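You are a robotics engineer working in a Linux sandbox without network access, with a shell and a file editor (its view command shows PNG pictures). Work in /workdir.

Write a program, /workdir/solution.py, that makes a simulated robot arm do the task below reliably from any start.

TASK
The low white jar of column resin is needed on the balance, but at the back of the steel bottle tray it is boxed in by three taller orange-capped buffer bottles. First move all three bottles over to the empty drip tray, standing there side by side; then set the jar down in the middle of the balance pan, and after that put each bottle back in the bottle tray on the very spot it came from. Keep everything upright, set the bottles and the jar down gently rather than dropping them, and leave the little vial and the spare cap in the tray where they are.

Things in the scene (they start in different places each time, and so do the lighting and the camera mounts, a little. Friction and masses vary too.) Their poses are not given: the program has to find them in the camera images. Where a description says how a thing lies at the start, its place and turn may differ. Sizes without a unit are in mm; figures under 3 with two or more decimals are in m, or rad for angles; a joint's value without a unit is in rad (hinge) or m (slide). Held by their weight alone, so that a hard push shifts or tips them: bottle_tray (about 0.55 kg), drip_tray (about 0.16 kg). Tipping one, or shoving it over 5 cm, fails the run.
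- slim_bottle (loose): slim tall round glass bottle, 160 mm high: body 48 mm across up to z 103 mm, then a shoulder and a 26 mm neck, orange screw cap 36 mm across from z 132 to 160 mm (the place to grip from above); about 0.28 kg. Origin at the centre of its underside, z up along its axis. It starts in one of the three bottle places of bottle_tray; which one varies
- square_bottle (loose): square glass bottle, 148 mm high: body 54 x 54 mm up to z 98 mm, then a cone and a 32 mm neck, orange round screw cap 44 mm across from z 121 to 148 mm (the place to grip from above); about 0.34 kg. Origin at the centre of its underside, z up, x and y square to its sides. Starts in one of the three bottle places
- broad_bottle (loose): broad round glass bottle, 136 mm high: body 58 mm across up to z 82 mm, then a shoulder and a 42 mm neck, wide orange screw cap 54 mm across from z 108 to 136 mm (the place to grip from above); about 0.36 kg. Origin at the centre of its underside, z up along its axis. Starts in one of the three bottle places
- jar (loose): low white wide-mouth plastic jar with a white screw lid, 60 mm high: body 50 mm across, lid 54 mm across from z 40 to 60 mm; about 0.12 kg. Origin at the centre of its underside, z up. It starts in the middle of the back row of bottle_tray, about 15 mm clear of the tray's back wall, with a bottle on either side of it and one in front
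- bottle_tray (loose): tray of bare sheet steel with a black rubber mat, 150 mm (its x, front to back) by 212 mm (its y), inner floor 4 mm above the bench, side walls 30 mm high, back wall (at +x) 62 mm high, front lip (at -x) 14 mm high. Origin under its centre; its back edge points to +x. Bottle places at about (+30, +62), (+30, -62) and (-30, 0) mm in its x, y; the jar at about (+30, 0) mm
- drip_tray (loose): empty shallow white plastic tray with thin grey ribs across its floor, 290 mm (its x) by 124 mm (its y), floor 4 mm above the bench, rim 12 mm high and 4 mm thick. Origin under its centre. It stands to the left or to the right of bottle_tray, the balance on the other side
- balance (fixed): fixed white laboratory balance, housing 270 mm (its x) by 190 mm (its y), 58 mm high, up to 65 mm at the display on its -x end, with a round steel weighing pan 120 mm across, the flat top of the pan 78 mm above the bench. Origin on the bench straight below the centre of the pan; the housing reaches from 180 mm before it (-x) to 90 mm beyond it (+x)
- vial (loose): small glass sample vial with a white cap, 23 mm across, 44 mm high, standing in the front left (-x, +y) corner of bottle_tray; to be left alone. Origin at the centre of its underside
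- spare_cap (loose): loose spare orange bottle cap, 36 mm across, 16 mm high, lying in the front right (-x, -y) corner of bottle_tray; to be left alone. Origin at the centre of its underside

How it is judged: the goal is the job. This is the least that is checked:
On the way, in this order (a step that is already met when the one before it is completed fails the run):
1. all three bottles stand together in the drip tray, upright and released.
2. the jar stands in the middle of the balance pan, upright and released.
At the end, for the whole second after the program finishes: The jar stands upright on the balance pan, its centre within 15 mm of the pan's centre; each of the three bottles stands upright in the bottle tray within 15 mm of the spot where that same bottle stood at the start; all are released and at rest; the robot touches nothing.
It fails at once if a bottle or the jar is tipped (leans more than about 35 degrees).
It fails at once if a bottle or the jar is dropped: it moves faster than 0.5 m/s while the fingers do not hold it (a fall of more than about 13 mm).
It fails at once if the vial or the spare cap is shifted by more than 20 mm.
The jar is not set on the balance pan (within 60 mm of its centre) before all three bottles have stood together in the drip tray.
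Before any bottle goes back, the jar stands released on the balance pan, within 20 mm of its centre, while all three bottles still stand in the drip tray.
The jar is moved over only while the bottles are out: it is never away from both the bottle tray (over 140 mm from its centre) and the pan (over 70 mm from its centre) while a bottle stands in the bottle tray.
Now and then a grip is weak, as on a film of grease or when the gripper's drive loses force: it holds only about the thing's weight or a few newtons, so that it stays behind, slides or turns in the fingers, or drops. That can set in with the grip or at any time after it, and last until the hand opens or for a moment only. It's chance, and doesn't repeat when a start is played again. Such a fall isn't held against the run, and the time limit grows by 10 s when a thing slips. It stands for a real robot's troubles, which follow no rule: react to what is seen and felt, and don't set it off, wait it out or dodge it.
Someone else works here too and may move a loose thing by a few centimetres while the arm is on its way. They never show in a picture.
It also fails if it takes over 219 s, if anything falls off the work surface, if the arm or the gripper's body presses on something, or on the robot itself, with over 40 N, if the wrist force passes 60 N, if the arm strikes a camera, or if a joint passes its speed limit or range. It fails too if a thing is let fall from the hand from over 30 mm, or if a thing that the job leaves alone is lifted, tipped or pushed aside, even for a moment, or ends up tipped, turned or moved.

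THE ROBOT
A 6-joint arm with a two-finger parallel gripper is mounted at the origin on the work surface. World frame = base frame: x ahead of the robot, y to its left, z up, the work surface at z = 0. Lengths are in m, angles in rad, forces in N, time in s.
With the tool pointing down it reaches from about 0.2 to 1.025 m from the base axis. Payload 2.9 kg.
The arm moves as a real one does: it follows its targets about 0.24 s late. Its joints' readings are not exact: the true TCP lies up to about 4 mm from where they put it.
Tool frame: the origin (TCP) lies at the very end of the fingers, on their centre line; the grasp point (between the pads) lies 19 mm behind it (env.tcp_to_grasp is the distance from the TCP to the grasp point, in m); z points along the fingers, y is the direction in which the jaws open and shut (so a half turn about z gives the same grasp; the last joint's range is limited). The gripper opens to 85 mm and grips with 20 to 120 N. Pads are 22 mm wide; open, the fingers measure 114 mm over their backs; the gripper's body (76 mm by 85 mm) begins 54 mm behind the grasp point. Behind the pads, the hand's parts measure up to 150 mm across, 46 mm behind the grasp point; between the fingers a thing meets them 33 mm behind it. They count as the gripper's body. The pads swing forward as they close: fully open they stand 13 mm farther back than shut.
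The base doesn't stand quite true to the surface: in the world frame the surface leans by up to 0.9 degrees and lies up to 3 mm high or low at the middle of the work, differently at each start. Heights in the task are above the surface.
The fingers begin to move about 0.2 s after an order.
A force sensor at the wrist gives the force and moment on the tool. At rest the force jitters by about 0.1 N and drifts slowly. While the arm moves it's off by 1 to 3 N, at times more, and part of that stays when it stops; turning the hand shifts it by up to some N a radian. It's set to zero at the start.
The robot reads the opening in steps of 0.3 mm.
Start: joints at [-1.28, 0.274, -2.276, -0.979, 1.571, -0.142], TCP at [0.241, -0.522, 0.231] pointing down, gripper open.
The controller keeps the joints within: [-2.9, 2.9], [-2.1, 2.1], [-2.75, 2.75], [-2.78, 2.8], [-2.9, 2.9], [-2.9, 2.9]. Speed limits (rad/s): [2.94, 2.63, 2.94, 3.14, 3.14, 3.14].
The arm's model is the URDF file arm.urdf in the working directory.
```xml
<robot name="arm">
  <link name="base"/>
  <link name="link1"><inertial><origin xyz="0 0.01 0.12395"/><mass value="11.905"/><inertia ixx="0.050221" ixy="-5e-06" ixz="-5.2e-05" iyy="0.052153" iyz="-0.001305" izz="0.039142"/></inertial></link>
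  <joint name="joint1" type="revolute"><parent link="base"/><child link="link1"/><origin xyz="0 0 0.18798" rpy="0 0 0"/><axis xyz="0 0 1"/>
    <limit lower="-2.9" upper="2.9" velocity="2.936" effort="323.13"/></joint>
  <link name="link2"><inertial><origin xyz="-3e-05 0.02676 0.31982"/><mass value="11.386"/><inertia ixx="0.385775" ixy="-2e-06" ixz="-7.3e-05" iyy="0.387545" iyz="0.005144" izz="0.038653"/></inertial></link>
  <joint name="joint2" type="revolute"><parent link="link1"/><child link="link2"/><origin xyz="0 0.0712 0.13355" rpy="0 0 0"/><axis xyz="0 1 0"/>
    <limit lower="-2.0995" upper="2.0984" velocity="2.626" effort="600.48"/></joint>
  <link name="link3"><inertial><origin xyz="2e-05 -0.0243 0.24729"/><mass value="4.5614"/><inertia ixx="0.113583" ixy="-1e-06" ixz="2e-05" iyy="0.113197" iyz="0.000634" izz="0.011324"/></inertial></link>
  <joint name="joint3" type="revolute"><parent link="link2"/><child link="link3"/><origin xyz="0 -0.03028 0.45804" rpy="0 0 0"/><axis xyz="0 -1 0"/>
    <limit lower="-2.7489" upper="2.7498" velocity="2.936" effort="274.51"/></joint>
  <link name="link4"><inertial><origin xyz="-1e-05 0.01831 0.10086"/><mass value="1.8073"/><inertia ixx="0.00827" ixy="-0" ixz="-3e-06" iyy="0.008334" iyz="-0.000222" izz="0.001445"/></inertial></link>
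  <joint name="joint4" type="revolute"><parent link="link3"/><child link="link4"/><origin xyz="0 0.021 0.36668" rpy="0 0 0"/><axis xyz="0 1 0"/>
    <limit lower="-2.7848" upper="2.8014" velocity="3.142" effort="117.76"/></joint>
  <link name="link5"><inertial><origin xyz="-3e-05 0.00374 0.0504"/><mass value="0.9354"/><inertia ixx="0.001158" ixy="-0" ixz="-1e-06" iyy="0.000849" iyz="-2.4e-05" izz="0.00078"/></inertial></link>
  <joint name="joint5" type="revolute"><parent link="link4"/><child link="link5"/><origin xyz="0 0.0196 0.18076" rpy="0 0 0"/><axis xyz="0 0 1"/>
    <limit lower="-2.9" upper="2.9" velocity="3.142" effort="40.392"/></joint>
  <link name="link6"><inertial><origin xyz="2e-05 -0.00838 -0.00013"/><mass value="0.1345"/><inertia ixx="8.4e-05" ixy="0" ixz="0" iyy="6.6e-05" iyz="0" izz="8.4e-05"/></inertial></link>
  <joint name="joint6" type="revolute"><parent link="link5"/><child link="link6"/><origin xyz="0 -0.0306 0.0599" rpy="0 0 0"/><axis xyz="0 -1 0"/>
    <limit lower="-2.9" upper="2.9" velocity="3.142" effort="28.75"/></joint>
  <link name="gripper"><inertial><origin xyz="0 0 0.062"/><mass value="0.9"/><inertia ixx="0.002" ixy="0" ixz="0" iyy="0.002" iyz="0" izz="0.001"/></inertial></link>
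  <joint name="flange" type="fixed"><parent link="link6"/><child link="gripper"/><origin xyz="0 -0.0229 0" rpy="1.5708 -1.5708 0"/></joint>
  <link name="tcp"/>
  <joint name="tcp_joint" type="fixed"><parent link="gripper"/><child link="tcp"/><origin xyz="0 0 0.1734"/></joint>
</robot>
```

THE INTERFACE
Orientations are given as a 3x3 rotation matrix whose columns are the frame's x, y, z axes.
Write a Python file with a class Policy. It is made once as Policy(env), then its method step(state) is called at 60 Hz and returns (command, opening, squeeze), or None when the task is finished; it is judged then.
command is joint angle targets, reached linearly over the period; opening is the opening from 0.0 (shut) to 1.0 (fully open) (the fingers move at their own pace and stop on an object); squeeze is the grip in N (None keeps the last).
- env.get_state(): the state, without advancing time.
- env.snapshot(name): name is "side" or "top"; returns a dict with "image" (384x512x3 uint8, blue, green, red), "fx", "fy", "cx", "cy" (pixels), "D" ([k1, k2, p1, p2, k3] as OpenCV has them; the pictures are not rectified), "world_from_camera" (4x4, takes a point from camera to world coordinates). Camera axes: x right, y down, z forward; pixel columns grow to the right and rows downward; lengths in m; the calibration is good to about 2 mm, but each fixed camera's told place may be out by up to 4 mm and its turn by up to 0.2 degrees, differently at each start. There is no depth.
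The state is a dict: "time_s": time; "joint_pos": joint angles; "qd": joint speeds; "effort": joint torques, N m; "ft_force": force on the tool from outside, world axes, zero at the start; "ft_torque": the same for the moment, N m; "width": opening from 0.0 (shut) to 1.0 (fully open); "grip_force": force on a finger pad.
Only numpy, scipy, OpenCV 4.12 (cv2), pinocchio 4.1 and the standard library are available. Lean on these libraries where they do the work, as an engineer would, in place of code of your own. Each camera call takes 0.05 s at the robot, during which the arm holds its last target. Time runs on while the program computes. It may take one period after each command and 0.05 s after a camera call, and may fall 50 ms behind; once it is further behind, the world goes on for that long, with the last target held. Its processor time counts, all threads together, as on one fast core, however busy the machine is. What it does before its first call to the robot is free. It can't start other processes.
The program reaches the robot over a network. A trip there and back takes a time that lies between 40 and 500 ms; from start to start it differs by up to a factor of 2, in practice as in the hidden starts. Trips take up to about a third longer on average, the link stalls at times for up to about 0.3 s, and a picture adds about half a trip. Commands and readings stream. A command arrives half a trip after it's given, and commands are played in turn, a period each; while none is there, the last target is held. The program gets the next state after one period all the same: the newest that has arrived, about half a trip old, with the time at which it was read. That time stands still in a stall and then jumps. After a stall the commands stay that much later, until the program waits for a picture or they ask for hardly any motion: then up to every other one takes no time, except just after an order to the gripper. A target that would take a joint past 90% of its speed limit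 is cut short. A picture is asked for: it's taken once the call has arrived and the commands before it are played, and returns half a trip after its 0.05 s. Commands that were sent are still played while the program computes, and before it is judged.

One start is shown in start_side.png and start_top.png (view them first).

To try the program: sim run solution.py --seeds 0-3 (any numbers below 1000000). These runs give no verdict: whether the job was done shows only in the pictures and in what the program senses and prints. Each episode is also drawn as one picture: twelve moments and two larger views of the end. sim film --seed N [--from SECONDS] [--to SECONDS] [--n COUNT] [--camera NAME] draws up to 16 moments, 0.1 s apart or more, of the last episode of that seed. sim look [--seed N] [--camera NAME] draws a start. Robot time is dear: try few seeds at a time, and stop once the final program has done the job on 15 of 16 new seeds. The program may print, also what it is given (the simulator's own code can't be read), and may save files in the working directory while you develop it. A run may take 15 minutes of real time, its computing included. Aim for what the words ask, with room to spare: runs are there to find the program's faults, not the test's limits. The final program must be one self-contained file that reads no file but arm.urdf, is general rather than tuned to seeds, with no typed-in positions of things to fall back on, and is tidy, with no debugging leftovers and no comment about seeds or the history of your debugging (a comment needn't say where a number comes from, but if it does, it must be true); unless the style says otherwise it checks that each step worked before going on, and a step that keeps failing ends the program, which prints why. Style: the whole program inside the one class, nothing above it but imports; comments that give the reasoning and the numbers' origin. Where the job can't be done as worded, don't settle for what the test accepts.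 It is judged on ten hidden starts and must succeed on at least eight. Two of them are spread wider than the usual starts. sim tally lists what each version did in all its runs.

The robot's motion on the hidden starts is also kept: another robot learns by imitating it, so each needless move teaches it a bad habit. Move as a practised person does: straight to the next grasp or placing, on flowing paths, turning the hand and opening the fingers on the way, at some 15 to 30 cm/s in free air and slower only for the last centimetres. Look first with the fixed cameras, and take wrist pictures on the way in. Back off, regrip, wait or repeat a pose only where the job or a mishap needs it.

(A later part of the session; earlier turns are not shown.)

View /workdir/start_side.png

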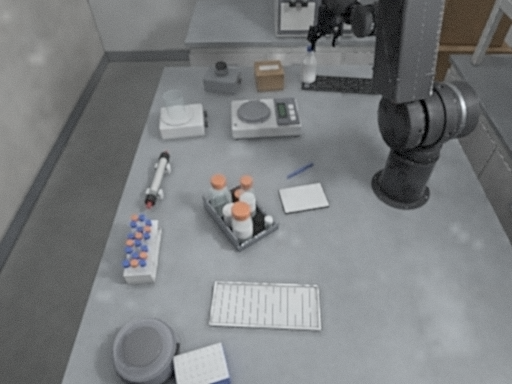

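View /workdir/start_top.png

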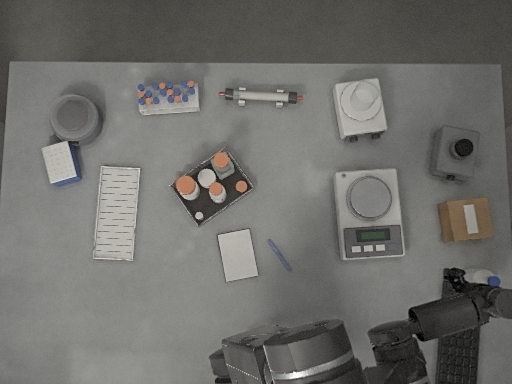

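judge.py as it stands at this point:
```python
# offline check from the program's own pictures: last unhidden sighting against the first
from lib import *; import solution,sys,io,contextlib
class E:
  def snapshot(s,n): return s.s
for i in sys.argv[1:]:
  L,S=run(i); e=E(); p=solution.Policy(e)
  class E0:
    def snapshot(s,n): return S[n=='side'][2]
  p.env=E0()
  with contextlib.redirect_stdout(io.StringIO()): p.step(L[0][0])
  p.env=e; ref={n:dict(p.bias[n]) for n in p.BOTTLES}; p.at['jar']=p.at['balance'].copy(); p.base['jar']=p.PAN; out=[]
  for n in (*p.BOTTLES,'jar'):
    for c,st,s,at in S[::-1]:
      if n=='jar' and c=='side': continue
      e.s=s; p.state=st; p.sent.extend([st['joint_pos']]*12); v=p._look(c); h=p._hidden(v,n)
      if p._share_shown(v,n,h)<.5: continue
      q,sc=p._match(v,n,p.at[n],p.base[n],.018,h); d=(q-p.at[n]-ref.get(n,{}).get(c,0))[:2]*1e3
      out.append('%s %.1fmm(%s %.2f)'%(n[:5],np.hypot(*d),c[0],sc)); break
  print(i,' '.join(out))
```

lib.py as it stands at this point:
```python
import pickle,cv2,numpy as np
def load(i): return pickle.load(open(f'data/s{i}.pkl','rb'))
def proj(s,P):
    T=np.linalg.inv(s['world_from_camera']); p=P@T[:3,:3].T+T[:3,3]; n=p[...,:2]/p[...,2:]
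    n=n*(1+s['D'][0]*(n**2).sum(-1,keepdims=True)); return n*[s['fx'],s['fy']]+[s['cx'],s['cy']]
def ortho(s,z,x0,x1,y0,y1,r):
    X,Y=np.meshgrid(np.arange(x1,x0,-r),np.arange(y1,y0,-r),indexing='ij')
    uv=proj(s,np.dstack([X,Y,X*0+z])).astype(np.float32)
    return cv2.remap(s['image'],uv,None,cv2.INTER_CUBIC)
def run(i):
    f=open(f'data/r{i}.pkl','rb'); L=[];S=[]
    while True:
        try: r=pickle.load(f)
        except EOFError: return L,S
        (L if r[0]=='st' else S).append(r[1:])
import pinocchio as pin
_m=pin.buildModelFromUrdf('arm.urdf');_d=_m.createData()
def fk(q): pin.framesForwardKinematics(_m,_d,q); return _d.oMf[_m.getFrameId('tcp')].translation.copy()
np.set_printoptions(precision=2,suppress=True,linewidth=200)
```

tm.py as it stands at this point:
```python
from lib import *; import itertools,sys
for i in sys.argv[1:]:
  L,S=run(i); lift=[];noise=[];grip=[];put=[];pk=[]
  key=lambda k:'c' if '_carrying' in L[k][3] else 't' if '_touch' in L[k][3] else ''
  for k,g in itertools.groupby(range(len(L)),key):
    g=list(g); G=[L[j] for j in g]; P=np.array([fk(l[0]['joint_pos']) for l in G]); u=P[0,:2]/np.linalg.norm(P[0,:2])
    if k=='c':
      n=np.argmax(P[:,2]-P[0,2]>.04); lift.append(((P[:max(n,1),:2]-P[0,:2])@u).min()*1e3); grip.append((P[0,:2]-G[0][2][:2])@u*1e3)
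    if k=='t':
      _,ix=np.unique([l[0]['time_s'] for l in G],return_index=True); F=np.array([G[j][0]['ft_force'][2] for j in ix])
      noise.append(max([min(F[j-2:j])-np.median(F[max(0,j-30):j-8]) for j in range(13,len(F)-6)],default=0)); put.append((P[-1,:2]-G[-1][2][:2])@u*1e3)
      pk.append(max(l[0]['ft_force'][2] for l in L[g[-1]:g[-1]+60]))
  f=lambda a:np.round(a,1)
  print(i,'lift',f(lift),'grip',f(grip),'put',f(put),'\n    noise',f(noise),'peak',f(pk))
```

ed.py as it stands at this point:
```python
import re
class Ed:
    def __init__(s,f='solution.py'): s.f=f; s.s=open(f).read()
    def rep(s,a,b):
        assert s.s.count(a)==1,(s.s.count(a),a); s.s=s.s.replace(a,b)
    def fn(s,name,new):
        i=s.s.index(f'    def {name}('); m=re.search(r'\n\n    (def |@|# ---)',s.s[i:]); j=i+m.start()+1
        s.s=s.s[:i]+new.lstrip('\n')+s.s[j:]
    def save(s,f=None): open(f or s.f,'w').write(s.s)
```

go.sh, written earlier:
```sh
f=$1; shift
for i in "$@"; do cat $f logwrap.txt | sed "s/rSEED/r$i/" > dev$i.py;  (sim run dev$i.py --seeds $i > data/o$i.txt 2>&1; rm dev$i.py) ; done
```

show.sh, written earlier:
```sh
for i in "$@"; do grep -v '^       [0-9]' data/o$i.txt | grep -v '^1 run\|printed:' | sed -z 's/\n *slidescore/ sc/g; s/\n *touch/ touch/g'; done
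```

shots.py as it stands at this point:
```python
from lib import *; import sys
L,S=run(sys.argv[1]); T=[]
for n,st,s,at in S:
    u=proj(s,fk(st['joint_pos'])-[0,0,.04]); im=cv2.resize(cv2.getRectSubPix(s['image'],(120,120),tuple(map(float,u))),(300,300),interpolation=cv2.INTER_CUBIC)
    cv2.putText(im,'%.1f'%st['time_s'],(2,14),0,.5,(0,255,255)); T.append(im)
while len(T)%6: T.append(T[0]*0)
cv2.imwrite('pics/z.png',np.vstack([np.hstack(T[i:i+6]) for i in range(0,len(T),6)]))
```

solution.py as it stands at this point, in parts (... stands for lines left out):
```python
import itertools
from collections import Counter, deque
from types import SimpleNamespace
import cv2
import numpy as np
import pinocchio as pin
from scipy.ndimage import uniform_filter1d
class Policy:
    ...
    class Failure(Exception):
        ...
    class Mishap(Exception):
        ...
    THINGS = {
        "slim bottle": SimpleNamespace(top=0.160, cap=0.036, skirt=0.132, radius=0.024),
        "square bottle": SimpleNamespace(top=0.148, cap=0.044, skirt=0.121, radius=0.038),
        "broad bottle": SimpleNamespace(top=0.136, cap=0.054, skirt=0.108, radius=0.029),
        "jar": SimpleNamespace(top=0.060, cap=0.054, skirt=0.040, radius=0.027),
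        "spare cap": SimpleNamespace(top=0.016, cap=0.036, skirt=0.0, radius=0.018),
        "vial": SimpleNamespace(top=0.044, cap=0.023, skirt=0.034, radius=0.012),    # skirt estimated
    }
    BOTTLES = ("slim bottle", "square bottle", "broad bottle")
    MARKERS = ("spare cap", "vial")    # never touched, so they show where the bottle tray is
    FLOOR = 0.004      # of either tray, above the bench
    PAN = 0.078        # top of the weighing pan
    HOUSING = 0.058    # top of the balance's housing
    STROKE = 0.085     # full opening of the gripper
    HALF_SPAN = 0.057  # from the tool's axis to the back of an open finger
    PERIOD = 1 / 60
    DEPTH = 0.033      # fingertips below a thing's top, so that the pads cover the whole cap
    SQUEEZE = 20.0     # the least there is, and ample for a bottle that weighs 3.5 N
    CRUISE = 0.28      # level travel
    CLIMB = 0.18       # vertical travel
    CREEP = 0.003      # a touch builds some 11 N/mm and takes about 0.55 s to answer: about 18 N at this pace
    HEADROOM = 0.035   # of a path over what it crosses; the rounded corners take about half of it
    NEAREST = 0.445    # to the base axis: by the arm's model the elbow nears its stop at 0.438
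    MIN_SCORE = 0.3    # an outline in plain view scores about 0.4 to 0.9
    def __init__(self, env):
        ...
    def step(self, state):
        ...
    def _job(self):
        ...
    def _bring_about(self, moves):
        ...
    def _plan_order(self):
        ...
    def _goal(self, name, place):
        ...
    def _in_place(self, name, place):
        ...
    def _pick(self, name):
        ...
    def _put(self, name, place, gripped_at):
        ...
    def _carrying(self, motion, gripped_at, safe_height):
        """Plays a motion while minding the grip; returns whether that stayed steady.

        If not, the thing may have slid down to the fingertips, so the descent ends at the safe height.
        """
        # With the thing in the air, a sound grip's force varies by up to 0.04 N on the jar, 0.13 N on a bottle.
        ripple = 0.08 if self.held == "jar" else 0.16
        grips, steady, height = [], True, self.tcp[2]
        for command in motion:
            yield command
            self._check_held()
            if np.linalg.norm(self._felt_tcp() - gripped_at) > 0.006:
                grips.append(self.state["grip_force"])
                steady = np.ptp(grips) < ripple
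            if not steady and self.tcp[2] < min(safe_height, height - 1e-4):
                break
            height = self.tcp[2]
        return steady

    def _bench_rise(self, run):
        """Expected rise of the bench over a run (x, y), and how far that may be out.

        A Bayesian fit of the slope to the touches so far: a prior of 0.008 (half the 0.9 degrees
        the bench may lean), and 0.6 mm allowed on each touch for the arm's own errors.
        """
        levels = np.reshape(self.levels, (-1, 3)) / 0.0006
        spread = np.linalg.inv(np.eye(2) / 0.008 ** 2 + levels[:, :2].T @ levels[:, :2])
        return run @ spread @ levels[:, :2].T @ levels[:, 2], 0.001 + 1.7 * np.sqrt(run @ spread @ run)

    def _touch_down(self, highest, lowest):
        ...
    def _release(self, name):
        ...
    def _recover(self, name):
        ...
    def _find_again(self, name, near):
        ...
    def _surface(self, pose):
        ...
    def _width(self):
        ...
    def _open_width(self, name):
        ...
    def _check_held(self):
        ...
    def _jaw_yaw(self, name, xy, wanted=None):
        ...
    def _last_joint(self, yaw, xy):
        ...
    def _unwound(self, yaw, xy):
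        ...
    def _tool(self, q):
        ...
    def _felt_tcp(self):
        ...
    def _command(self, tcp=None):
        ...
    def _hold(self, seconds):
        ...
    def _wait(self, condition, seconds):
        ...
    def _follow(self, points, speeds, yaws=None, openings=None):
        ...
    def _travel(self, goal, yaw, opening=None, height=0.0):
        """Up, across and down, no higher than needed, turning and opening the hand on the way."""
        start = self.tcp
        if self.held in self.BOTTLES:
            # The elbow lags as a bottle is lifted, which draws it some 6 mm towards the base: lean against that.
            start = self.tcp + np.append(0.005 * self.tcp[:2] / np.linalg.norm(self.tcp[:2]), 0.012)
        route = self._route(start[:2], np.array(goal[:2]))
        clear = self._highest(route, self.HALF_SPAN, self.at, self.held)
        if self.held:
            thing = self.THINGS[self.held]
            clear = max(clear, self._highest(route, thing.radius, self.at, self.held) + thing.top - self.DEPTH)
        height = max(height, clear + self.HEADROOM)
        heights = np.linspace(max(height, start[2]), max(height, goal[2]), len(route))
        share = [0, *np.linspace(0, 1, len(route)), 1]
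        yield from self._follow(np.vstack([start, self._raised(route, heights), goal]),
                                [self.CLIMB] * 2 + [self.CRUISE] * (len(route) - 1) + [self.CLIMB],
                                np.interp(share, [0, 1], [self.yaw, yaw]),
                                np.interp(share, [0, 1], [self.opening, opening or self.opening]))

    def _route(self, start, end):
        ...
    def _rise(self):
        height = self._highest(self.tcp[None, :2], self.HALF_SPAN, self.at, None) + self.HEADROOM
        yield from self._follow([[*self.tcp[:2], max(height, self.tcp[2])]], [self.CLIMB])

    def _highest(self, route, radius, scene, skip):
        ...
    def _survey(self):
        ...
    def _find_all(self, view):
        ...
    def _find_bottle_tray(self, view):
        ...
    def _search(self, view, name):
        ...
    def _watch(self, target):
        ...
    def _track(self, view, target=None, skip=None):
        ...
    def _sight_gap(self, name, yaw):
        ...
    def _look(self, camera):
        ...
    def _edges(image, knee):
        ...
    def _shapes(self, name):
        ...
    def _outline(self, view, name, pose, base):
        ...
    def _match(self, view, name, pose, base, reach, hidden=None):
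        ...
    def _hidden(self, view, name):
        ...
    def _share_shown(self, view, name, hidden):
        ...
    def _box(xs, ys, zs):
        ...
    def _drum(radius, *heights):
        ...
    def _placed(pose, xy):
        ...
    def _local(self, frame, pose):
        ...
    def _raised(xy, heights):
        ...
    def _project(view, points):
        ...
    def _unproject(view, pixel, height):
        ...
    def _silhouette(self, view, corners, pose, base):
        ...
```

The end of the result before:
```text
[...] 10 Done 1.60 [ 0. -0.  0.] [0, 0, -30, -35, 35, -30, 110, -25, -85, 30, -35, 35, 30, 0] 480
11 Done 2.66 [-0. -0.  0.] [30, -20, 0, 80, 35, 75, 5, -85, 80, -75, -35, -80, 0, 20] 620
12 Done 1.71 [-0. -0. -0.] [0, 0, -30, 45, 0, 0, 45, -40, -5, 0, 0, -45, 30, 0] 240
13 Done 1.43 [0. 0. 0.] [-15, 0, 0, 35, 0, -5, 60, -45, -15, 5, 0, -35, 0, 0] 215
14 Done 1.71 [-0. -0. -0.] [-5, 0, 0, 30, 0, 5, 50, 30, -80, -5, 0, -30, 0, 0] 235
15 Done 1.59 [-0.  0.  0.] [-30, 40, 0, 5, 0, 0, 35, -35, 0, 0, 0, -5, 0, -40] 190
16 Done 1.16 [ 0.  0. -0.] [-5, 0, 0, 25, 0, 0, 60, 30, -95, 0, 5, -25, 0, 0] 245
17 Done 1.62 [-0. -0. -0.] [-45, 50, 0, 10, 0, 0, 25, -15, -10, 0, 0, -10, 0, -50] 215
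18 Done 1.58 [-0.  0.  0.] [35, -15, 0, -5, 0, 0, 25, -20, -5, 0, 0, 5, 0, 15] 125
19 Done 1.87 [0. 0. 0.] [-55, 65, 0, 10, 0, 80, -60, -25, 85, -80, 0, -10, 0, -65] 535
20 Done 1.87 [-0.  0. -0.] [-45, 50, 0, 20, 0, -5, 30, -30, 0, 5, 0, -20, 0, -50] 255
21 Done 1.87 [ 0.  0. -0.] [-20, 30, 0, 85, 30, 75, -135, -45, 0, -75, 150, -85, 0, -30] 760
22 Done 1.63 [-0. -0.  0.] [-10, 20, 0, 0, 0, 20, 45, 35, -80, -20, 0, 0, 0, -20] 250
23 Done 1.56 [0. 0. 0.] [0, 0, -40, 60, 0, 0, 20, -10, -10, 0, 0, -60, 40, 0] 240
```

```bash
cd /workdir; md5sum solution.py; bash go.sh solution.py 200 201 202 203; bash show.sh 200 201 202 203; python3 judge.py 200 201 202 203
```

```text
38b1d0c7bc62d52a6d6f943323a546ae  solution.py
seed 200: ran (86.68 s, 0.89 s of it while the program computed)
  peaks (forces smoothed over 0.04 s; joint_speed as a share of its limit): {'wrist_N': 26.29, 'joint_speed': 0.34}
    34.0 s: the jar has moved by 12 mm.
    34.0 s: the jar has moved by 9 mm.
    Done: the jar is on the balance and the bottles are back.
seed 200 drawn, picture: /workdir/pics/film_53_200.png
seed 201: ran (87.08 s, 0.76 s of it while the program computed)
  peaks (forces smoothed over 0.04 s; joint_speed as a share of its limit): {'wrist_N': 25.7, 'joint_speed': 0.27}
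    Done: the jar is on the balance and the bottles are back.
seed 201 drawn, picture: /workdir/pics/film_54_201.png
seed 202: ran (79.12 s, 0.5 s of it while the program computed)
  peaks (forces smoothed over 0.04 s; joint_speed as a share of its limit): {'wrist_N': 27.5, 'joint_speed': 0.46}
    Done: the jar is on the balance and the bottles are back.
seed 202 drawn, picture: /workdir/pics/film_55_202.png
seed 203: ran (86.48 s, 0.61 s of it while the program computed)
  peaks (forces smoothed over 0.04 s; joint_speed as a share of its limit): {'wrist_N': 28.24, 'joint_speed': 0.35}; upsets: ['drip_tray was moved 23 mm at 9.9 s']
    9.6 s: the drip tray has moved by 24 mm.
    Done: the jar is on the balance and the bottles are back.
seed 203 drawn, picture: /workdir/pics/film_56_203.png
200 slim  2.4mm(s 0.59) squar 3.0mm(s 0.54) broad 4.2mm(t 0.76) jar 5.7mm(t 0.88)
201 slim  0.8mm(s 0.51) squar 4.8mm(s 0.43) broad 1.4mm(s 0.51) jar 3.0mm(t 0.84)
202 slim  1.0mm(s 0.68) squar 0.4mm(s 0.73) broad 0.9mm(s 0.74) jar 1.3mm(t 0.90)
203 slim  2.1mm(t 0.77) squar 5.2mm(s 0.62) broad 1.4mm(s 0.68) jar 2.9mm(t 0.77)
```

```bash
cd /workdir; python3 -c "
from lib import *
L,S=run(200); P=np.r_[S[1][3]['jar'][:2],.04];T=[]
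for n,st,s,at in S:
  if st['time_s']<44:
    print(n,round(st['time_s'],1),(at['jar']-S[1][3]['jar'])[:2]*1e3)
    if st['time_s']>26 or st['time_s']<1:
      im=cv2.resize(cv2.getRectSubPix(s['image'],(70,70),tuple(map(float,proj(s,P)))),(210,210),interpolation=cv2.INTER_CUBIC); cv2.putText(im,'%.1f'%st['time_s'],(2,14),0,.5,(0,255,255)); cv2.circle(im,(105,105),2,(0,0,255),-1);T.append(im)
cv2.imwrite('pics/z.png',np.hstack(T))"
```

View /workdir/pics/z.png

```bash
cd /workdir; bash go.sh solution.py 204 205 206 207; bash show.sh 204 205 206 207; python3 judge.py 204 205 206 207
```

```text
top 0.3 [0. 0.]
side 0.6 [0. 0.]
side 4.2 [0. 0.]
top 5.7 [0. 0.]
side 9.1 [0. 0.]
side 17.4 [0. 0.]
top 19.0 [0. 0.]
side 22.7 [0. 0.]
side 29.1 [0. 0.]
top 30.5 [0. 0.]
side 34.6 [ 0.4 -2.9]
side 35.1 [ 0.4 -2.9]
side 35.5 [ 0.4 -2.9]
side 41.5 [ 0.4 -2.9]
top 43.1 [ 0.4 -2.9]
```

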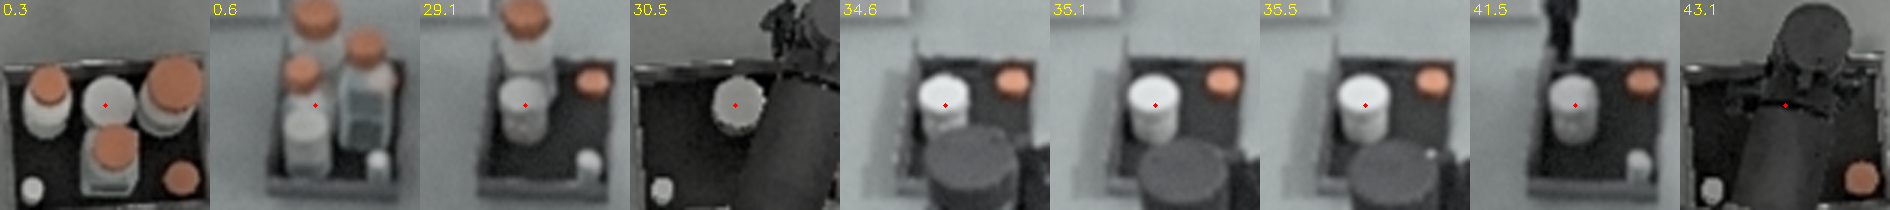

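```text
seed 204: ran (77.36 s, 0.62 s of it while the program computed)
  peaks (forces smoothed over 0.04 s; joint_speed as a share of its limit): {'wrist_N': 26.35, 'joint_speed': 0.52}
    Done: the jar is on the balance and the bottles are back.
seed 204 drawn, picture: /workdir/pics/film_57_204.png
seed 205: ran (81.56 s, 0.53 s of it while the program computed)
  peaks (forces smoothed over 0.04 s; joint_speed as a share of its limit): {'wrist_N': 26.24, 'joint_speed': 0.31}; upsets: ['drip_tray was moved 21 mm at 8.3 s']
    8.4 s: the drip tray has moved by 22 mm.
    Done: the jar is on the balance and the bottles are back.
seed 205 drawn, picture: /workdir/pics/film_58_205.png
seed 206: ran (90.64 s, 0.59 s of it while the program computed)
  peaks (forces smoothed over 0.04 s; joint_speed as a share of its limit): {'wrist_N': 30.96, 'joint_speed': 0.32}; upsets: ['drip_tray was moved 22 mm at 9.6 s']
    9.3 s: the drip tray has moved by 22 mm.
    Done: the jar is on the balance and the bottles are back.
seed 206 drawn, picture: /workdir/pics/film_59_206.png
seed 207: ran (81.86 s, 0.39 s of it while the program computed)
  peaks (forces smoothed over 0.04 s; joint_speed as a share of its limit): {'wrist_N': 27.59, 'joint_speed': 0.24}; upsets: ['drip_tray was moved 16 mm at 2.4 s']
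    5.6 s: the drip tray has moved by 17 mm.
    Done: the jar is on the balance and the bottles are back.
seed 207 drawn, picture: /workdir/pics/film_60_207.png
204 slim  3.7mm(s 0.67) squar 0.9mm(t 0.76) broad 0.7mm(t 0.75) jar 5.6mm(t 0.81)
205 slim  1.6mm(s 0.64) squar 3.7mm(s 0.61) broad 1.4mm(s 0.71) jar 1.8mm(t 0.86)
206 slim  2.5mm(s 0.57) squar 6.0mm(s 0.59) broad 1.3mm(s 0.57) jar 3.0mm(t 0.77)
207 slim  0.7mm(s 0.71) squar 1.0mm(s 0.72) broad 2.6mm(s 0.70) jar 0.8mm(t 0.71)
```

```bash
cd /workdir; bash go.sh solution.py 208 209 210 211; bash show.sh 208 209 210 211; python3 judge.py 208 209 210 211
```

```text
seed 208: ran (75.96 s, 0.47 s of it while the program computed)
  peaks (forces smoothed over 0.04 s; joint_speed as a share of its limit): {'wrist_N': 26.9, 'joint_speed': 0.38}
    Done: the jar is on the balance and the bottles are back.
seed 208 drawn, picture: /workdir/pics/film_61_208.png
seed 209: ran (85.88 s, 0.42 s of it while the program computed)
  peaks (forces smoothed over 0.04 s; joint_speed as a share of its limit): {'wrist_N': 26.94, 'joint_speed': 0.37}
    Done: the jar is on the balance and the bottles are back.
seed 209 drawn, picture: /workdir/pics/film_62_209.png
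seed 210: ran (76.03 s, 0.41 s of it while the program computed)
  peaks (forces smoothed over 0.04 s; joint_speed as a share of its limit): {'wrist_N': 26.35, 'joint_speed': 0.33}; upsets: ['drip_tray was moved 23 mm at 7.1 s']
    7.2 s: the drip tray has moved by 22 mm.
    Done: the jar is on the balance and the bottles are back.
seed 210 drawn, picture: /workdir/pics/film_63_210.png
seed 211: ran (82.83 s, 0.38 s of it while the program computed)
  peaks (forces smoothed over 0.04 s; joint_speed as a share of its limit): {'wrist_N': 24.67, 'joint_speed': 0.44}; upsets: ['drip_tray was moved 22 mm at 9.4 s']
    9.1 s: the drip tray has moved by 23 mm.
    Done: the jar is on the balance and the bottles are back.
seed 211 drawn, picture: /workdir/pics/film_64_211.png
208 slim  1.4mm(s 0.69) squar 2.7mm(s 0.69) broad 1.2mm(s 0.76) jar 5.4mm(t 0.79)
209 slim  3.6mm(s 0.55) squar 3.0mm(s 0.65) broad 1.3mm(s 0.65) jar 6.1mm(t 0.54)
210 slim  1.9mm(s 0.56) squar 1.8mm(s 0.63) broad 2.0mm(s 0.62) jar 9.7mm(t 0.65)
211 slim  1.8mm(s 0.58) squar 6.2mm(t 0.82) broad 6.8mm(t 0.82) jar 4.8mm(t 0.78)
```

```bash
cd /workdir; bash go.sh solution.py 212 213 214; bash show.sh 212 213 214; python3 judge.py 212 213 214; sim run solution.py --seeds 215; cp pics/film_*_215.png pics/last.png; md5sum solution.py; python3 tm.py $(seq 200 214) | grep -o "peak.*" | tr -d 'peak[]' | tr ' ' '\n' | grep . | sort -n | sed -n '1p;53p;$p'; sim tally | tail -8
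```

View /workdir/pics/last.png

```text
seed 212: ran (86.37 s, 0.57 s of it while the program computed)
  peaks (forces smoothed over 0.04 s; joint_speed as a share of its limit): {'wrist_N': 29.09, 'joint_speed': 0.36}
    Done: the jar is on the balance and the bottles are back.
seed 212 drawn, picture: /workdir/pics/film_65_212.png
seed 213: ran (80.78 s, 0.47 s of it while the program computed)
  peaks (forces smoothed over 0.04 s; joint_speed as a share of its limit): {'wrist_N': 24.9, 'joint_speed': 0.27}
    Done: the jar is on the balance and the bottles are back.
seed 213 drawn, picture: /workdir/pics/film_66_213.png
seed 214: ran (86.95 s, 0.47 s of it while the program computed)
  peaks (forces smoothed over 0.04 s; joint_speed as a share of its limit): {'wrist_N': 26.45, 'joint_speed': 0.3}; upsets: ['drip_tray was moved 24 mm at 2.6 s']
    5.3 s: the drip tray has moved by 23 mm.
    Done: the jar is on the balance and the bottles are back.
seed 214 drawn, picture: /workdir/pics/film_67_214.png
212 slim  2.9mm(s 0.63) squar 2.0mm(s 0.70) broad 1.3mm(s 0.70) jar 2.6mm(t 0.44)
213 slim  2.6mm(s 0.62) squar 4.0mm(t 0.71) broad 4.4mm(s 0.62) jar 4.8mm(t 0.78)
214 slim  1.2mm(s 0.38) squar 0.2mm(s 0.34) broad 1.8mm(s 0.43) jar 4.1mm(t 0.76)
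seed 215: ran (78.78 s, 0.28 s of it while the program computed)
  peaks (forces smoothed over 0.04 s; joint_speed as a share of its limit): {'wrist_N': 31.9, 'joint_speed': 0.34}; upsets: ['drip_tray was moved 25 mm at 7.7 s']
  printed:
    8.4 s: the drip tray has moved by 24 mm.
    Done: the jar is on the balance and the bottles are back.
seed 215 drawn, picture: /workdir/pics/film_68_215.png
1 run
38b1d0c7bc62d52a6d6f943323a546ae  solution.py
2.8
17.6
30.8
version 37, dev208.py: 1 runs, on seeds 208; peak wrist force 27 N, highest fall 0 mm, largest shift of a thing to be left alone 2 mm
version 38, dev209.py: 1 runs, on seeds 209; peak wrist force 27 N, highest fall 0 mm, largest shift of a thing to be left alone 4 mm
version 39, dev210.py: 1 runs, on seeds 210; peak wrist force 26 N, highest fall 0 mm, largest shift of a thing to be left alone 2 mm
version 40, dev211.py: 1 runs, on seeds 211; peak wrist force 25 N, highest fall 0 mm, largest shift of a thing to be left alone 7 mm
version 41, dev212.py: 1 runs, on seeds 212; peak wrist force 29 N, highest fall 0 mm, largest shift of a thing to be left alone 3 mm
version 42, dev213.py: 1 runs, on seeds 213; peak wrist force 25 N, highest fall 0 mm, largest shift of a thing to be left alone 4 mm
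version 43, dev214.py: 1 runs, on seeds 214; peak wrist force 26 N, highest fall 0 mm, largest shift of a thing to be left alone 2 mm
version 44, solution.py as it stands: 1 runs, on seeds 215; peak wrist force 32 N, highest fall 0 mm, largest shift of a thing to be left alone 3 mm
```

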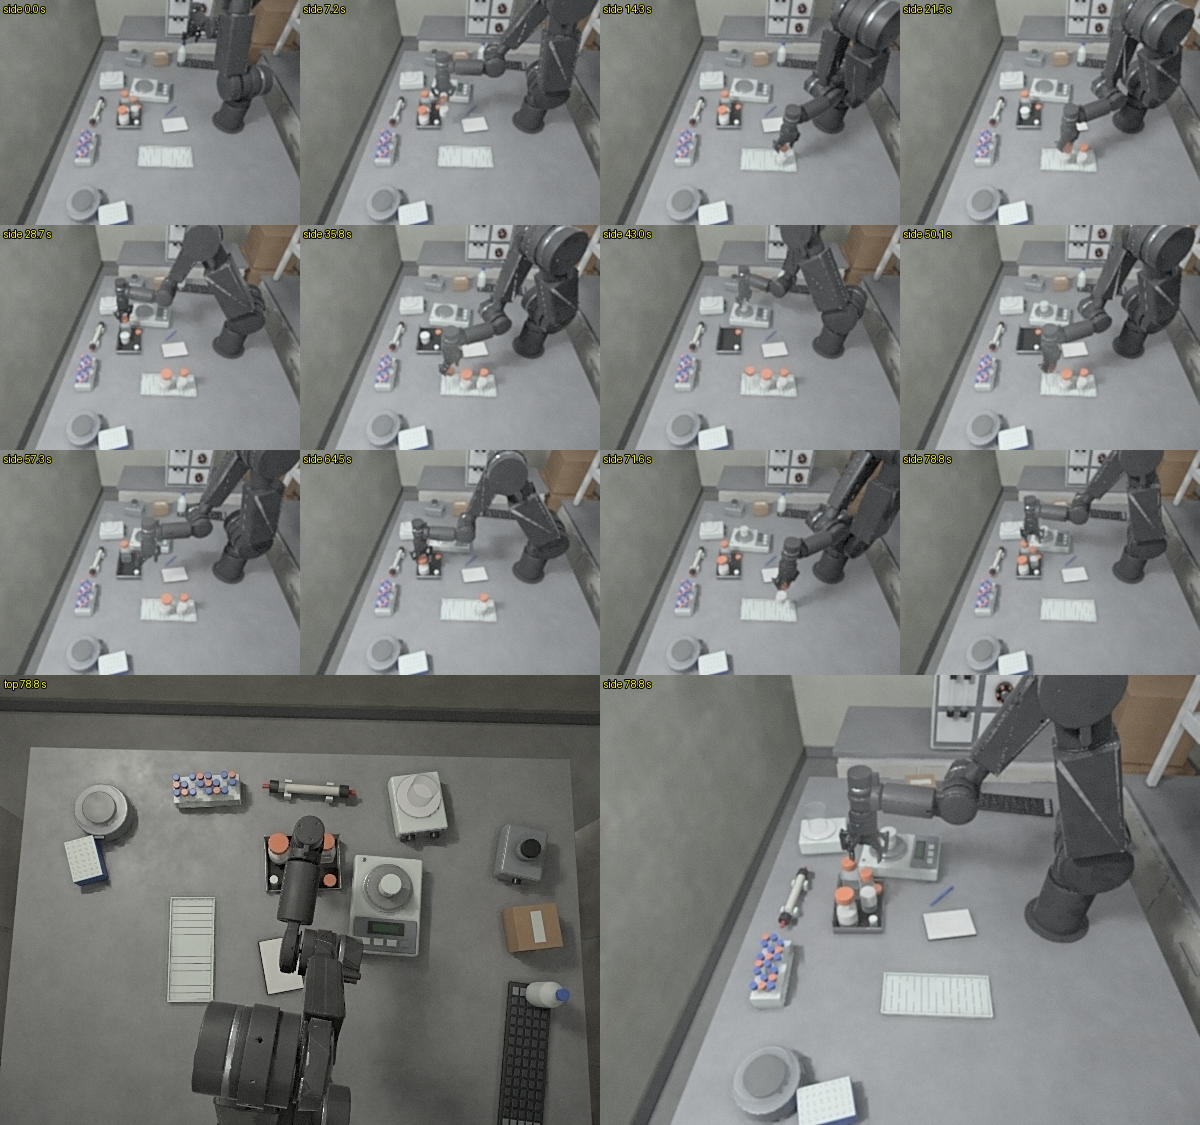

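```bash
cd /workdir; sim tally | sed 's/largest shift of a thing to be left alone/shift/; s/1 runs, on//'; cat > tk.py <<'E'
from lib import *; import solution,sys,io,contextlib
class E:
  def snapshot(s,n): return s.s
for i in sys.argv[1:]:
  L,S=run(i); e=E(); p=solution.Policy(e)
  class E0:
    def snapshot(s,n): return S[n=='side'][2]
  p.env=E0(); p.step(L[0][0]); p.env=e; print(i)
  for c,st,s,at in S:
    if c=='top':
      e.s=s; p.state=st; p.sent.extend([st['joint_pos']]*12); v=p._look(c); o=[]
      for n in (*p.MARKERS,'drip tray'):
        h=p._hidden(v,n); o.append((p._match(v,n,p.at[n],p.base[n],.03,h)[0]-p.at[n])[:2]*1e3 if p._share_shown(v,n,h)>.5 else None)
      print('  %.1f'%st['time_s'],*o)
E
python3 tk.py 211 209; python3 -c "
from lib import *
L,S=run(211)
ks=[k for k in range(1,len(L)) if '_carrying' in L[k][3] and '_carrying' not in L[k-1][3]]
for k in ks[:2]:
  for j in [*range(k-14,k+4,2),*range(k+26,k+50,2)]: s=L[j][0]; print('%.2f'%s['time_s'],s['ft_force'],'%.1f'%(s['width']*85),(fk(s['joint_pos'])-L[k][2])*1e3)
  print()"
```

```text
versions 1-32: 56 runs
version 33, dev204.py:  seeds 204; peak wrist force 26 N, highest fall 0 mm, shift 2 mm
version 34, dev205.py:  seeds 205; peak wrist force 26 N, highest fall 0 mm, shift 2 mm
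version 35, dev206.py:  seeds 206; peak wrist force 31 N, highest fall 0 mm, shift 2 mm
version 36, dev207.py:  seeds 207; peak wrist force 28 N, highest fall 0 mm, shift 1 mm
version 37, dev208.py:  seeds 208; peak wrist force 27 N, highest fall 0 mm, shift 2 mm
version 38, dev209.py:  seeds 209; peak wrist force 27 N, highest fall 0 mm, shift 4 mm
version 39, dev210.py:  seeds 210; peak wrist force 26 N, highest fall 0 mm, shift 2 mm
version 40, dev211.py:  seeds 211; peak wrist force 25 N, highest fall 0 mm, shift 7 mm
version 41, dev212.py:  seeds 212; peak wrist force 29 N, highest fall 0 mm, shift 3 mm
version 42, dev213.py:  seeds 213; peak wrist force 25 N, highest fall 0 mm, shift 4 mm
version 43, dev214.py:  seeds 214; peak wrist force 26 N, highest fall 0 mm, shift 2 mm
version 44, solution.py as it stands:  seeds 215; peak wrist force 32 N, highest fall 0 mm, shift 3 mm
211
  0.3 [0. 0.] [0. 0.] [-0.3  0. ]
  6.7 [0.  0.3] None [0. 0.]
  18.6 None [ 0.  -0.7] [21.   8.7]
  29.6 [-0.3  1. ] None [21.   8.7]
  40.4 None None [21.   8.3]
  52.4 [-2.6  0.3] [-1.  -0.6] [20.3  8.7]
  63.0 [-2.6  0.3] [-0.7  0. ] None
  73.8 [-2.6  0.3] [-1.  -0.3] None
209
  0.2 [0.3 0. ] [0. 0.] [0. 0.]
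  5.8 None [0.  0.3] [-0.3 -0.3]
  17.2 [0. 0.] [0.  0.3] [-0.3 -0.3]
  29.0 [-0.3 -0.3] None [0. 0.]
  41.5 None [0.  0.3] [0. 0.]
  52.6 [ 0.  -0.3] [0.  0.3] [0.3 0. ]
  65.9 [ 0.3 -0.3] [0. 0.] None
  76.8 [ 0.  -0.3] [0. 0.] None
6.10 [-0.22 -0.03  0.01] 66.1 [ 1.28  0.11 30.11]
6.13 [ 1.06 -0.03 -0.1 ] 66.1 [ 0.76  0.05 26.45]
6.17 [-0.02 -1.26 -0.37] 66.1 [ 0.33  0.03 22.88]
6.20 [ 0.37 -1.59  0.4 ] 66.1 [ 0.05 -0.02 19.49]
6.80 [2.27 0.84 2.28] 35.5 [0.45 0.03 1.01]
6.83 [0.35 0.37 3.12] 35.3 [0.51 0.05 1.03]
6.85 [0.12 0.19 4.08] 35.3 [0.5  0.01 0.98]
6.88 [0.37 0.06 4.9 ] 35.3 [0.53 0.07 0.98]
6.92 [0.31 0.02 6.13] 35.3 [0.55 0.07 0.96]
7.33 [ 0.28 -0.12  7.6 ] 35.3 [0.65 0.01 0.92]
7.35 [0.25 0.02 7.5 ] 35.3 [0.61 0.06 0.89]
7.36 [0.37 0.02 7.5 ] 35.3 [0.65 0.07 0.93]
7.39 [0.28 0.04 7.54] 35.3 [0.64 0.06 0.9 ]
7.42 [ 0.39 -0.08  7.45] 35.3 [0.63 0.07 0.91]
7.46 [0.33 0.03 7.51] 35.3 [0.64 0.08 0.95]
7.53 [ 1.31  0.06 12.19] 35.3 [0.59 0.05 0.86]
7.56 [ 4.6   0.5  28.99] 35.3 [0.39 0.04 0.72]
7.59 [ 5.78  0.93 25.64] 35.3 [-0.16  0.02  0.68]
7.60 [ 4.8   1.   22.38] 35.3 [-0.28 -0.03  0.78]
7.62 [ 3.75  0.87 14.98] 35.3 [-0.78 -0.03  0.81]
7.65 [ 1.   -0.16 -2.  ] 35.3 [-2.11 -0.19  0.95]

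18.06 [-1.13  0.21  0.1 ] 83.9 [-0.27  0.01 26.03]
18.67 [0.82 0.47 0.96] 63.6 [ 0.34 -0.09  1.03]
18.68 [-0.07 -0.02  0.17] 61.4 [ 0.35 -0.05  1.02]
18.72 [1.39 0.61 1.54] 56.4 [ 0.37 -0.07  0.97]
18.75 [-0.87 -0.61  4.91] 53.0 [ 0.39 -0.09  0.93]
18.78 [-0.59 -0.3   3.46] 53.0 [ 0.48 -0.08  1.01]
18.84 [-1.63 -0.3   8.42] 53.0 [ 0.52 -0.1   0.98]
18.88 [-1.55 -0.16  8.53] 53.0 [ 0.57 -0.1   1.  ]
18.91 [-1.62 -0.18  8.93] 53.0 [ 0.55 -0.14  0.97]
19.32 [-1.7  -0.23  8.63] 53.0 [ 0.54 -0.12  0.94]
19.35 [-1.75 -0.22  8.59] 53.0 [ 0.56 -0.1   0.95]
19.38 [-1.69 -0.18  8.61] 53.0 [ 0.57 -0.06  0.96]
19.42 [-1.77 -0.25  8.68] 53.0 [ 0.56 -0.11  0.96]
19.43 [-1.75 -0.19  8.66] 53.0 [ 0.55 -0.1   0.94]
19.43 [-1.75 -0.19  8.66] 53.0 [ 0.55 -0.1   0.94]
19.47 [-1.71 -0.28  8.65] 53.0 [ 0.6  -0.1   0.96]
19.50 [-1.72 -0.19  8.63] 53.0 [ 0.61 -0.13  1.02]
19.53 [-1.6   0.21 16.88] 53.0 [ 0.52 -0.09  0.91]
19.61 [ 3.42  0.69 17.56] 53.0 [-0.51  0.02  0.92]
19.64 [ 1.49 -0.41  4.95] 53.0 [-1.77  0.17  1.07]
19.68 [-0.45  0.24 -4.8 ] 53.0 [-3.29  0.26  1.65]
```

```bash
cd /workdir; sed "s/c=='top'/c=='side'/" tk.py > tk2.py; for i in 211 209 213; do python3 tk2.py $i | tail -7; echo; done
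cp solution.py v16.py; python3 - <<'E'
from ed import Ed
e=Ed()
i=e.s.index("        start = self.tcp\n"); j=e.s.index("        clear = self._highest(route, self.HALF_SPAN")
e.s=e.s[:i]+"        route = self._route(self.tcp[:2], np.array(goal[:2]))\n"+e.s[j:]
e.rep("max(height, start[2])","max(height, self.tcp[2])")
e.rep("share = [0, *np.linspace","share = [*np.linspace")
e.rep("np.vstack([start, self._raised","np.vstack([self._raised")
e.rep("[self.CLIMB] * 2 + ","[self.CLIMB] + ")
e.rep('''        for command in motion:
            yield command
''','''        for tick, (joints, *grip) in enumerate(motion):
            yield joints + self._lift_lead(tick * self.PERIOD), *grip
''')
e.rep('''    def _bench_rise(''','''    def _lift_lead(self, time):
        """Joint offsets for the first moments of a lift.

        Shoulder and elbow start late when they reverse, which would press the thing down and drag its
        tray towards the base. They are led by about the lag that the joint readings show without this.
        Down at the jar's height the elbow turns the other way, and its lag does no harm.
        """
        shoulder = np.interp(time, [0, 0.08, 0.25, 0.55], [0, -0.008, -0.009, 0])
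        elbow = np.interp(time, [0, 0.15, 0.45, 0.9], [0, 0.007, 0.007, 0]) * (self.held != "jar")
        return np.array([0, shoulder, elbow, 0, 0, 0])

    def _bench_rise(''')
e.save()
E
cp data/r211.pkl data/r211old.pkl; bash go.sh solution.py 211; bash show.sh 211; python3 tm.py 211; python3 judge.py 211; sim tally | tail -1;  python3 -c "
from lib import *
L,S=run(211)
ks=[k for k in range(1,len(L)) if '_carrying' in L[k][3] and '_carrying' not in L[k-1][3]]
for k in ks[::3]:
  for j in range(k+32,k+76,3): s=L[j][0]; print('%.2f'%s['time_s'],s['ft_force'],'%.2f'%(s['grip_force']),(fk(s['joint_pos'])-L[k][2])*1e3)
  print()"
```

```text
  50.5 None None [21.6  8.4]
  55.5 None [1.  2.3] [21.3  8.4]
  61.4 None [0.7 0.3] [21.3  8.4]
  66.4 None [1.3 2.4] [21.3  8.7]
  72.3 None None [21.3  9.3]
  76.9 None [0.7 1.7] [20.4  8.7]
  81.4 None [0.7 1.7] [20.4  8.7]

  51.1 [-3.3 -1.1] [-0.6  3. ] [ -1.3 -10.6]
  58.0 [-3.3 -1.4] [-0.6  3.3] None
  64.3 [-3.3 -1.1] [-0.6  3. ] [ -4. -10.]
  69.5 [-3.  -2.7] [-0.6  3. ] None
  75.3 [-3.  -2.7] [-0.6  3.3] [ -2.7 -10.3]
  80.5 [-3.3 -0.3] [-0.6  3. ] None
  84.5 [-3.3 -0.4] [-0.6  3.3] [ -2.3 -10. ]

  49.3 None None [-0.3  2. ]
  54.2 [-0.7  2.7] [0.7 2.3] [-0.6  2.6]
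  59.9 [-3.  3.] [0.4 2.6] [-0.4  2.3]
  64.9 [-2.4  3. ] [0.7 2.6] [-0.4  2.3]
  70.5 None None [-0.4  2.3]
  75.0 [-3.   2.4] [0.6 2.7] [-0.3  2. ]
  79.4 [-3.   2.3] [0.4 2.6] [-0.3  2. ]

seed 211: ran (82.58 s, 0.38 s of it while the program computed)
  peaks (forces smoothed over 0.04 s; joint_speed as a share of its limit): {'wrist_N': 21.69, 'joint_speed': 0.44}; upsets: ['drip_tray was moved 22 mm at 9.3 s']
    9.1 s: the drip tray has moved by 23 mm.
    Done: the jar is on the balance and the bottles are back.
seed 211 drawn, picture: /workdir/pics/film_69_211.png
211 lift [-2.2 -1.8 -1.7 -0.  -1.7 -1.7 -1.7] grip [0.6 0.6 0.6 0.6 0.5 0.4 0.5] put [0.7 0.2 0.1 0.2 0.1 0.2 0.2] 
    noise [0.4 0.6 1.  1.9 0.4 0.9 0.5] peak [14.  13.2 17.1 18.9 21.9 20.9 16.6]
211 slim  2.3mm(s 0.57) squar 6.2mm(t 0.82) broad 7.3mm(t 0.81) jar 4.8mm(t 0.79)
The program as it stands hasn't run.
7.38 [0.41 0.03 7.34] 19.42 [0.71 0.08 0.99]
7.43 [0.34 0.07 7.38] 19.42 [0.68 0.08 0.95]
7.52 [ 0.16 -0.13 -3.16] 20.37 [0.56 0.04 1.13]
7.57 [ 0.69 -0.49 -4.85] 20.59 [-0.22  0.02  1.71]
7.60 [ 0.22  0.28 -5.07] 20.59 [-1.04 -0.12  2.74]
7.62 [-0.23  0.46 -5.55] 20.58 [-1.46 -0.13  4.23]
7.67 [-0.58 -0.53 -3.77] 20.58 [-1.4  -0.12  9.15]
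7.69 [-0.92 -0.14 -3.74] 20.58 [-1.1  -0.08 11.36]
7.69 [-0.92 -0.14 -3.74] 20.58 [-1.1  -0.08 11.36]
7.69 [-0.92 -0.14 -3.74] 20.58 [-1.1  -0.08 11.36]
7.69 [-0.92 -0.14 -3.74] 20.58 [-1.1  -0.08 11.36]
7.91 [ 0.92 -0.23 -3.8 ] 20.59 [ 1.4   0.15 44.95]
7.96 [ 0.78 -0.93 -3.77] 20.59 [ 1.12  0.34 52.66]
8.07 [ 0.82  0.42 -2.75] 20.59 [ 0.93  2.96 68.76]
8.09 [-0.04  0.16 -1.93] 20.59 [ 1.1   3.71 71.9 ]

41.08 [-2.51  0.15  9.7 ] 20.76 [0.6  0.05 0.93]
41.11 [-2.41  0.18  9.71] 20.76 [0.57 0.01 0.88]
41.16 [-1.02  0.22  1.23] 20.59 [0.62 0.03 0.97]
41.21 [-0.61  0.26 -2.28] 21.27 [ 0.88 -0.01  1.89]
41.27 [ 0.53  1.24 -2.62] 21.29 [1.01 0.04 4.42]
41.32 [ 0.02  0.92 -1.99] 21.30 [1.89 0.06 9.01]
41.38 [ 0.45  0.16 -1.9 ] 21.30 [ 3.49  0.01 16.9 ]
41.42 [ 0.18  0.52 -0.48] 21.30 [ 4.35  0.   24.63]
41.48 [ 1.09 -0.54 -1.73] 21.30 [ 4.59  0.01 32.48]
41.53 [-0.73  1.69 -0.69] 21.30 [ 4.42 -0.01 41.59]
41.58 [-1.45  0.22 -0.02] 21.30 [ 4.16  0.01 49.44]
41.62 [-0.9   1.29 -0.35] 21.30 [ 3.93  0.03 56.12]
41.67 [-1.47  0.83 -0.46] 21.30 [ 3.85 -0.11 64.42]
41.73 [-0.65  1.11 -1.15] 21.30 [ 3.9  -0.84 72.89]
41.76 [ 0.54  1.37 -1.15] 21.30 [ 3.99 -1.71 78.48]

74.38 [0.12 0.28 6.76] 19.58 [0.51 0.24 0.89]
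74.46 [0.03 0.25 6.82] 19.58 [0.47 0.23 0.86]
74.50 [0.04 0.16 6.81] 19.58 [0.5  0.25 0.87]
74.50 [0.04 0.16 6.81] 19.58 [0.5  0.25 0.87]
74.53 [0.06 0.32 5.21] 19.55 [0.5  0.21 0.9 ]
74.58 [ 0.03  0.74 -3.92] 20.34 [0.24 0.07 1.29]
74.72 [-0.79  0.04 -4.01] 20.39 [-1.16 -0.54 11.31]
74.78 [-0.35  0.39 -3.34] 20.39 [-0.09 -0.06 19.53]
74.83 [-0.63  0.41 -4.45] 20.39 [ 1.26  0.6  28.86]
74.88 [ 0.71 -0.76 -3.49] 20.39 [ 2.2   1.08 38.01]
74.91 [ 1.11 -0.08 -3.2 ] 20.39 [ 2.4   1.19 43.69]
74.96 [ 0.6   0.56 -4.5 ] 20.39 [ 2.21  1.09 51.53]
75.01 [-0.61 -0.2  -3.08] 20.39 [ 1.59  0.78 59.02]
75.01 [-0.61 -0.2  -3.08] 20.39 [ 1.59  0.78 59.02]
75.01 [-0.61 -0.2  -3.08] 20.39 [ 1.59  0.78 59.02]
```

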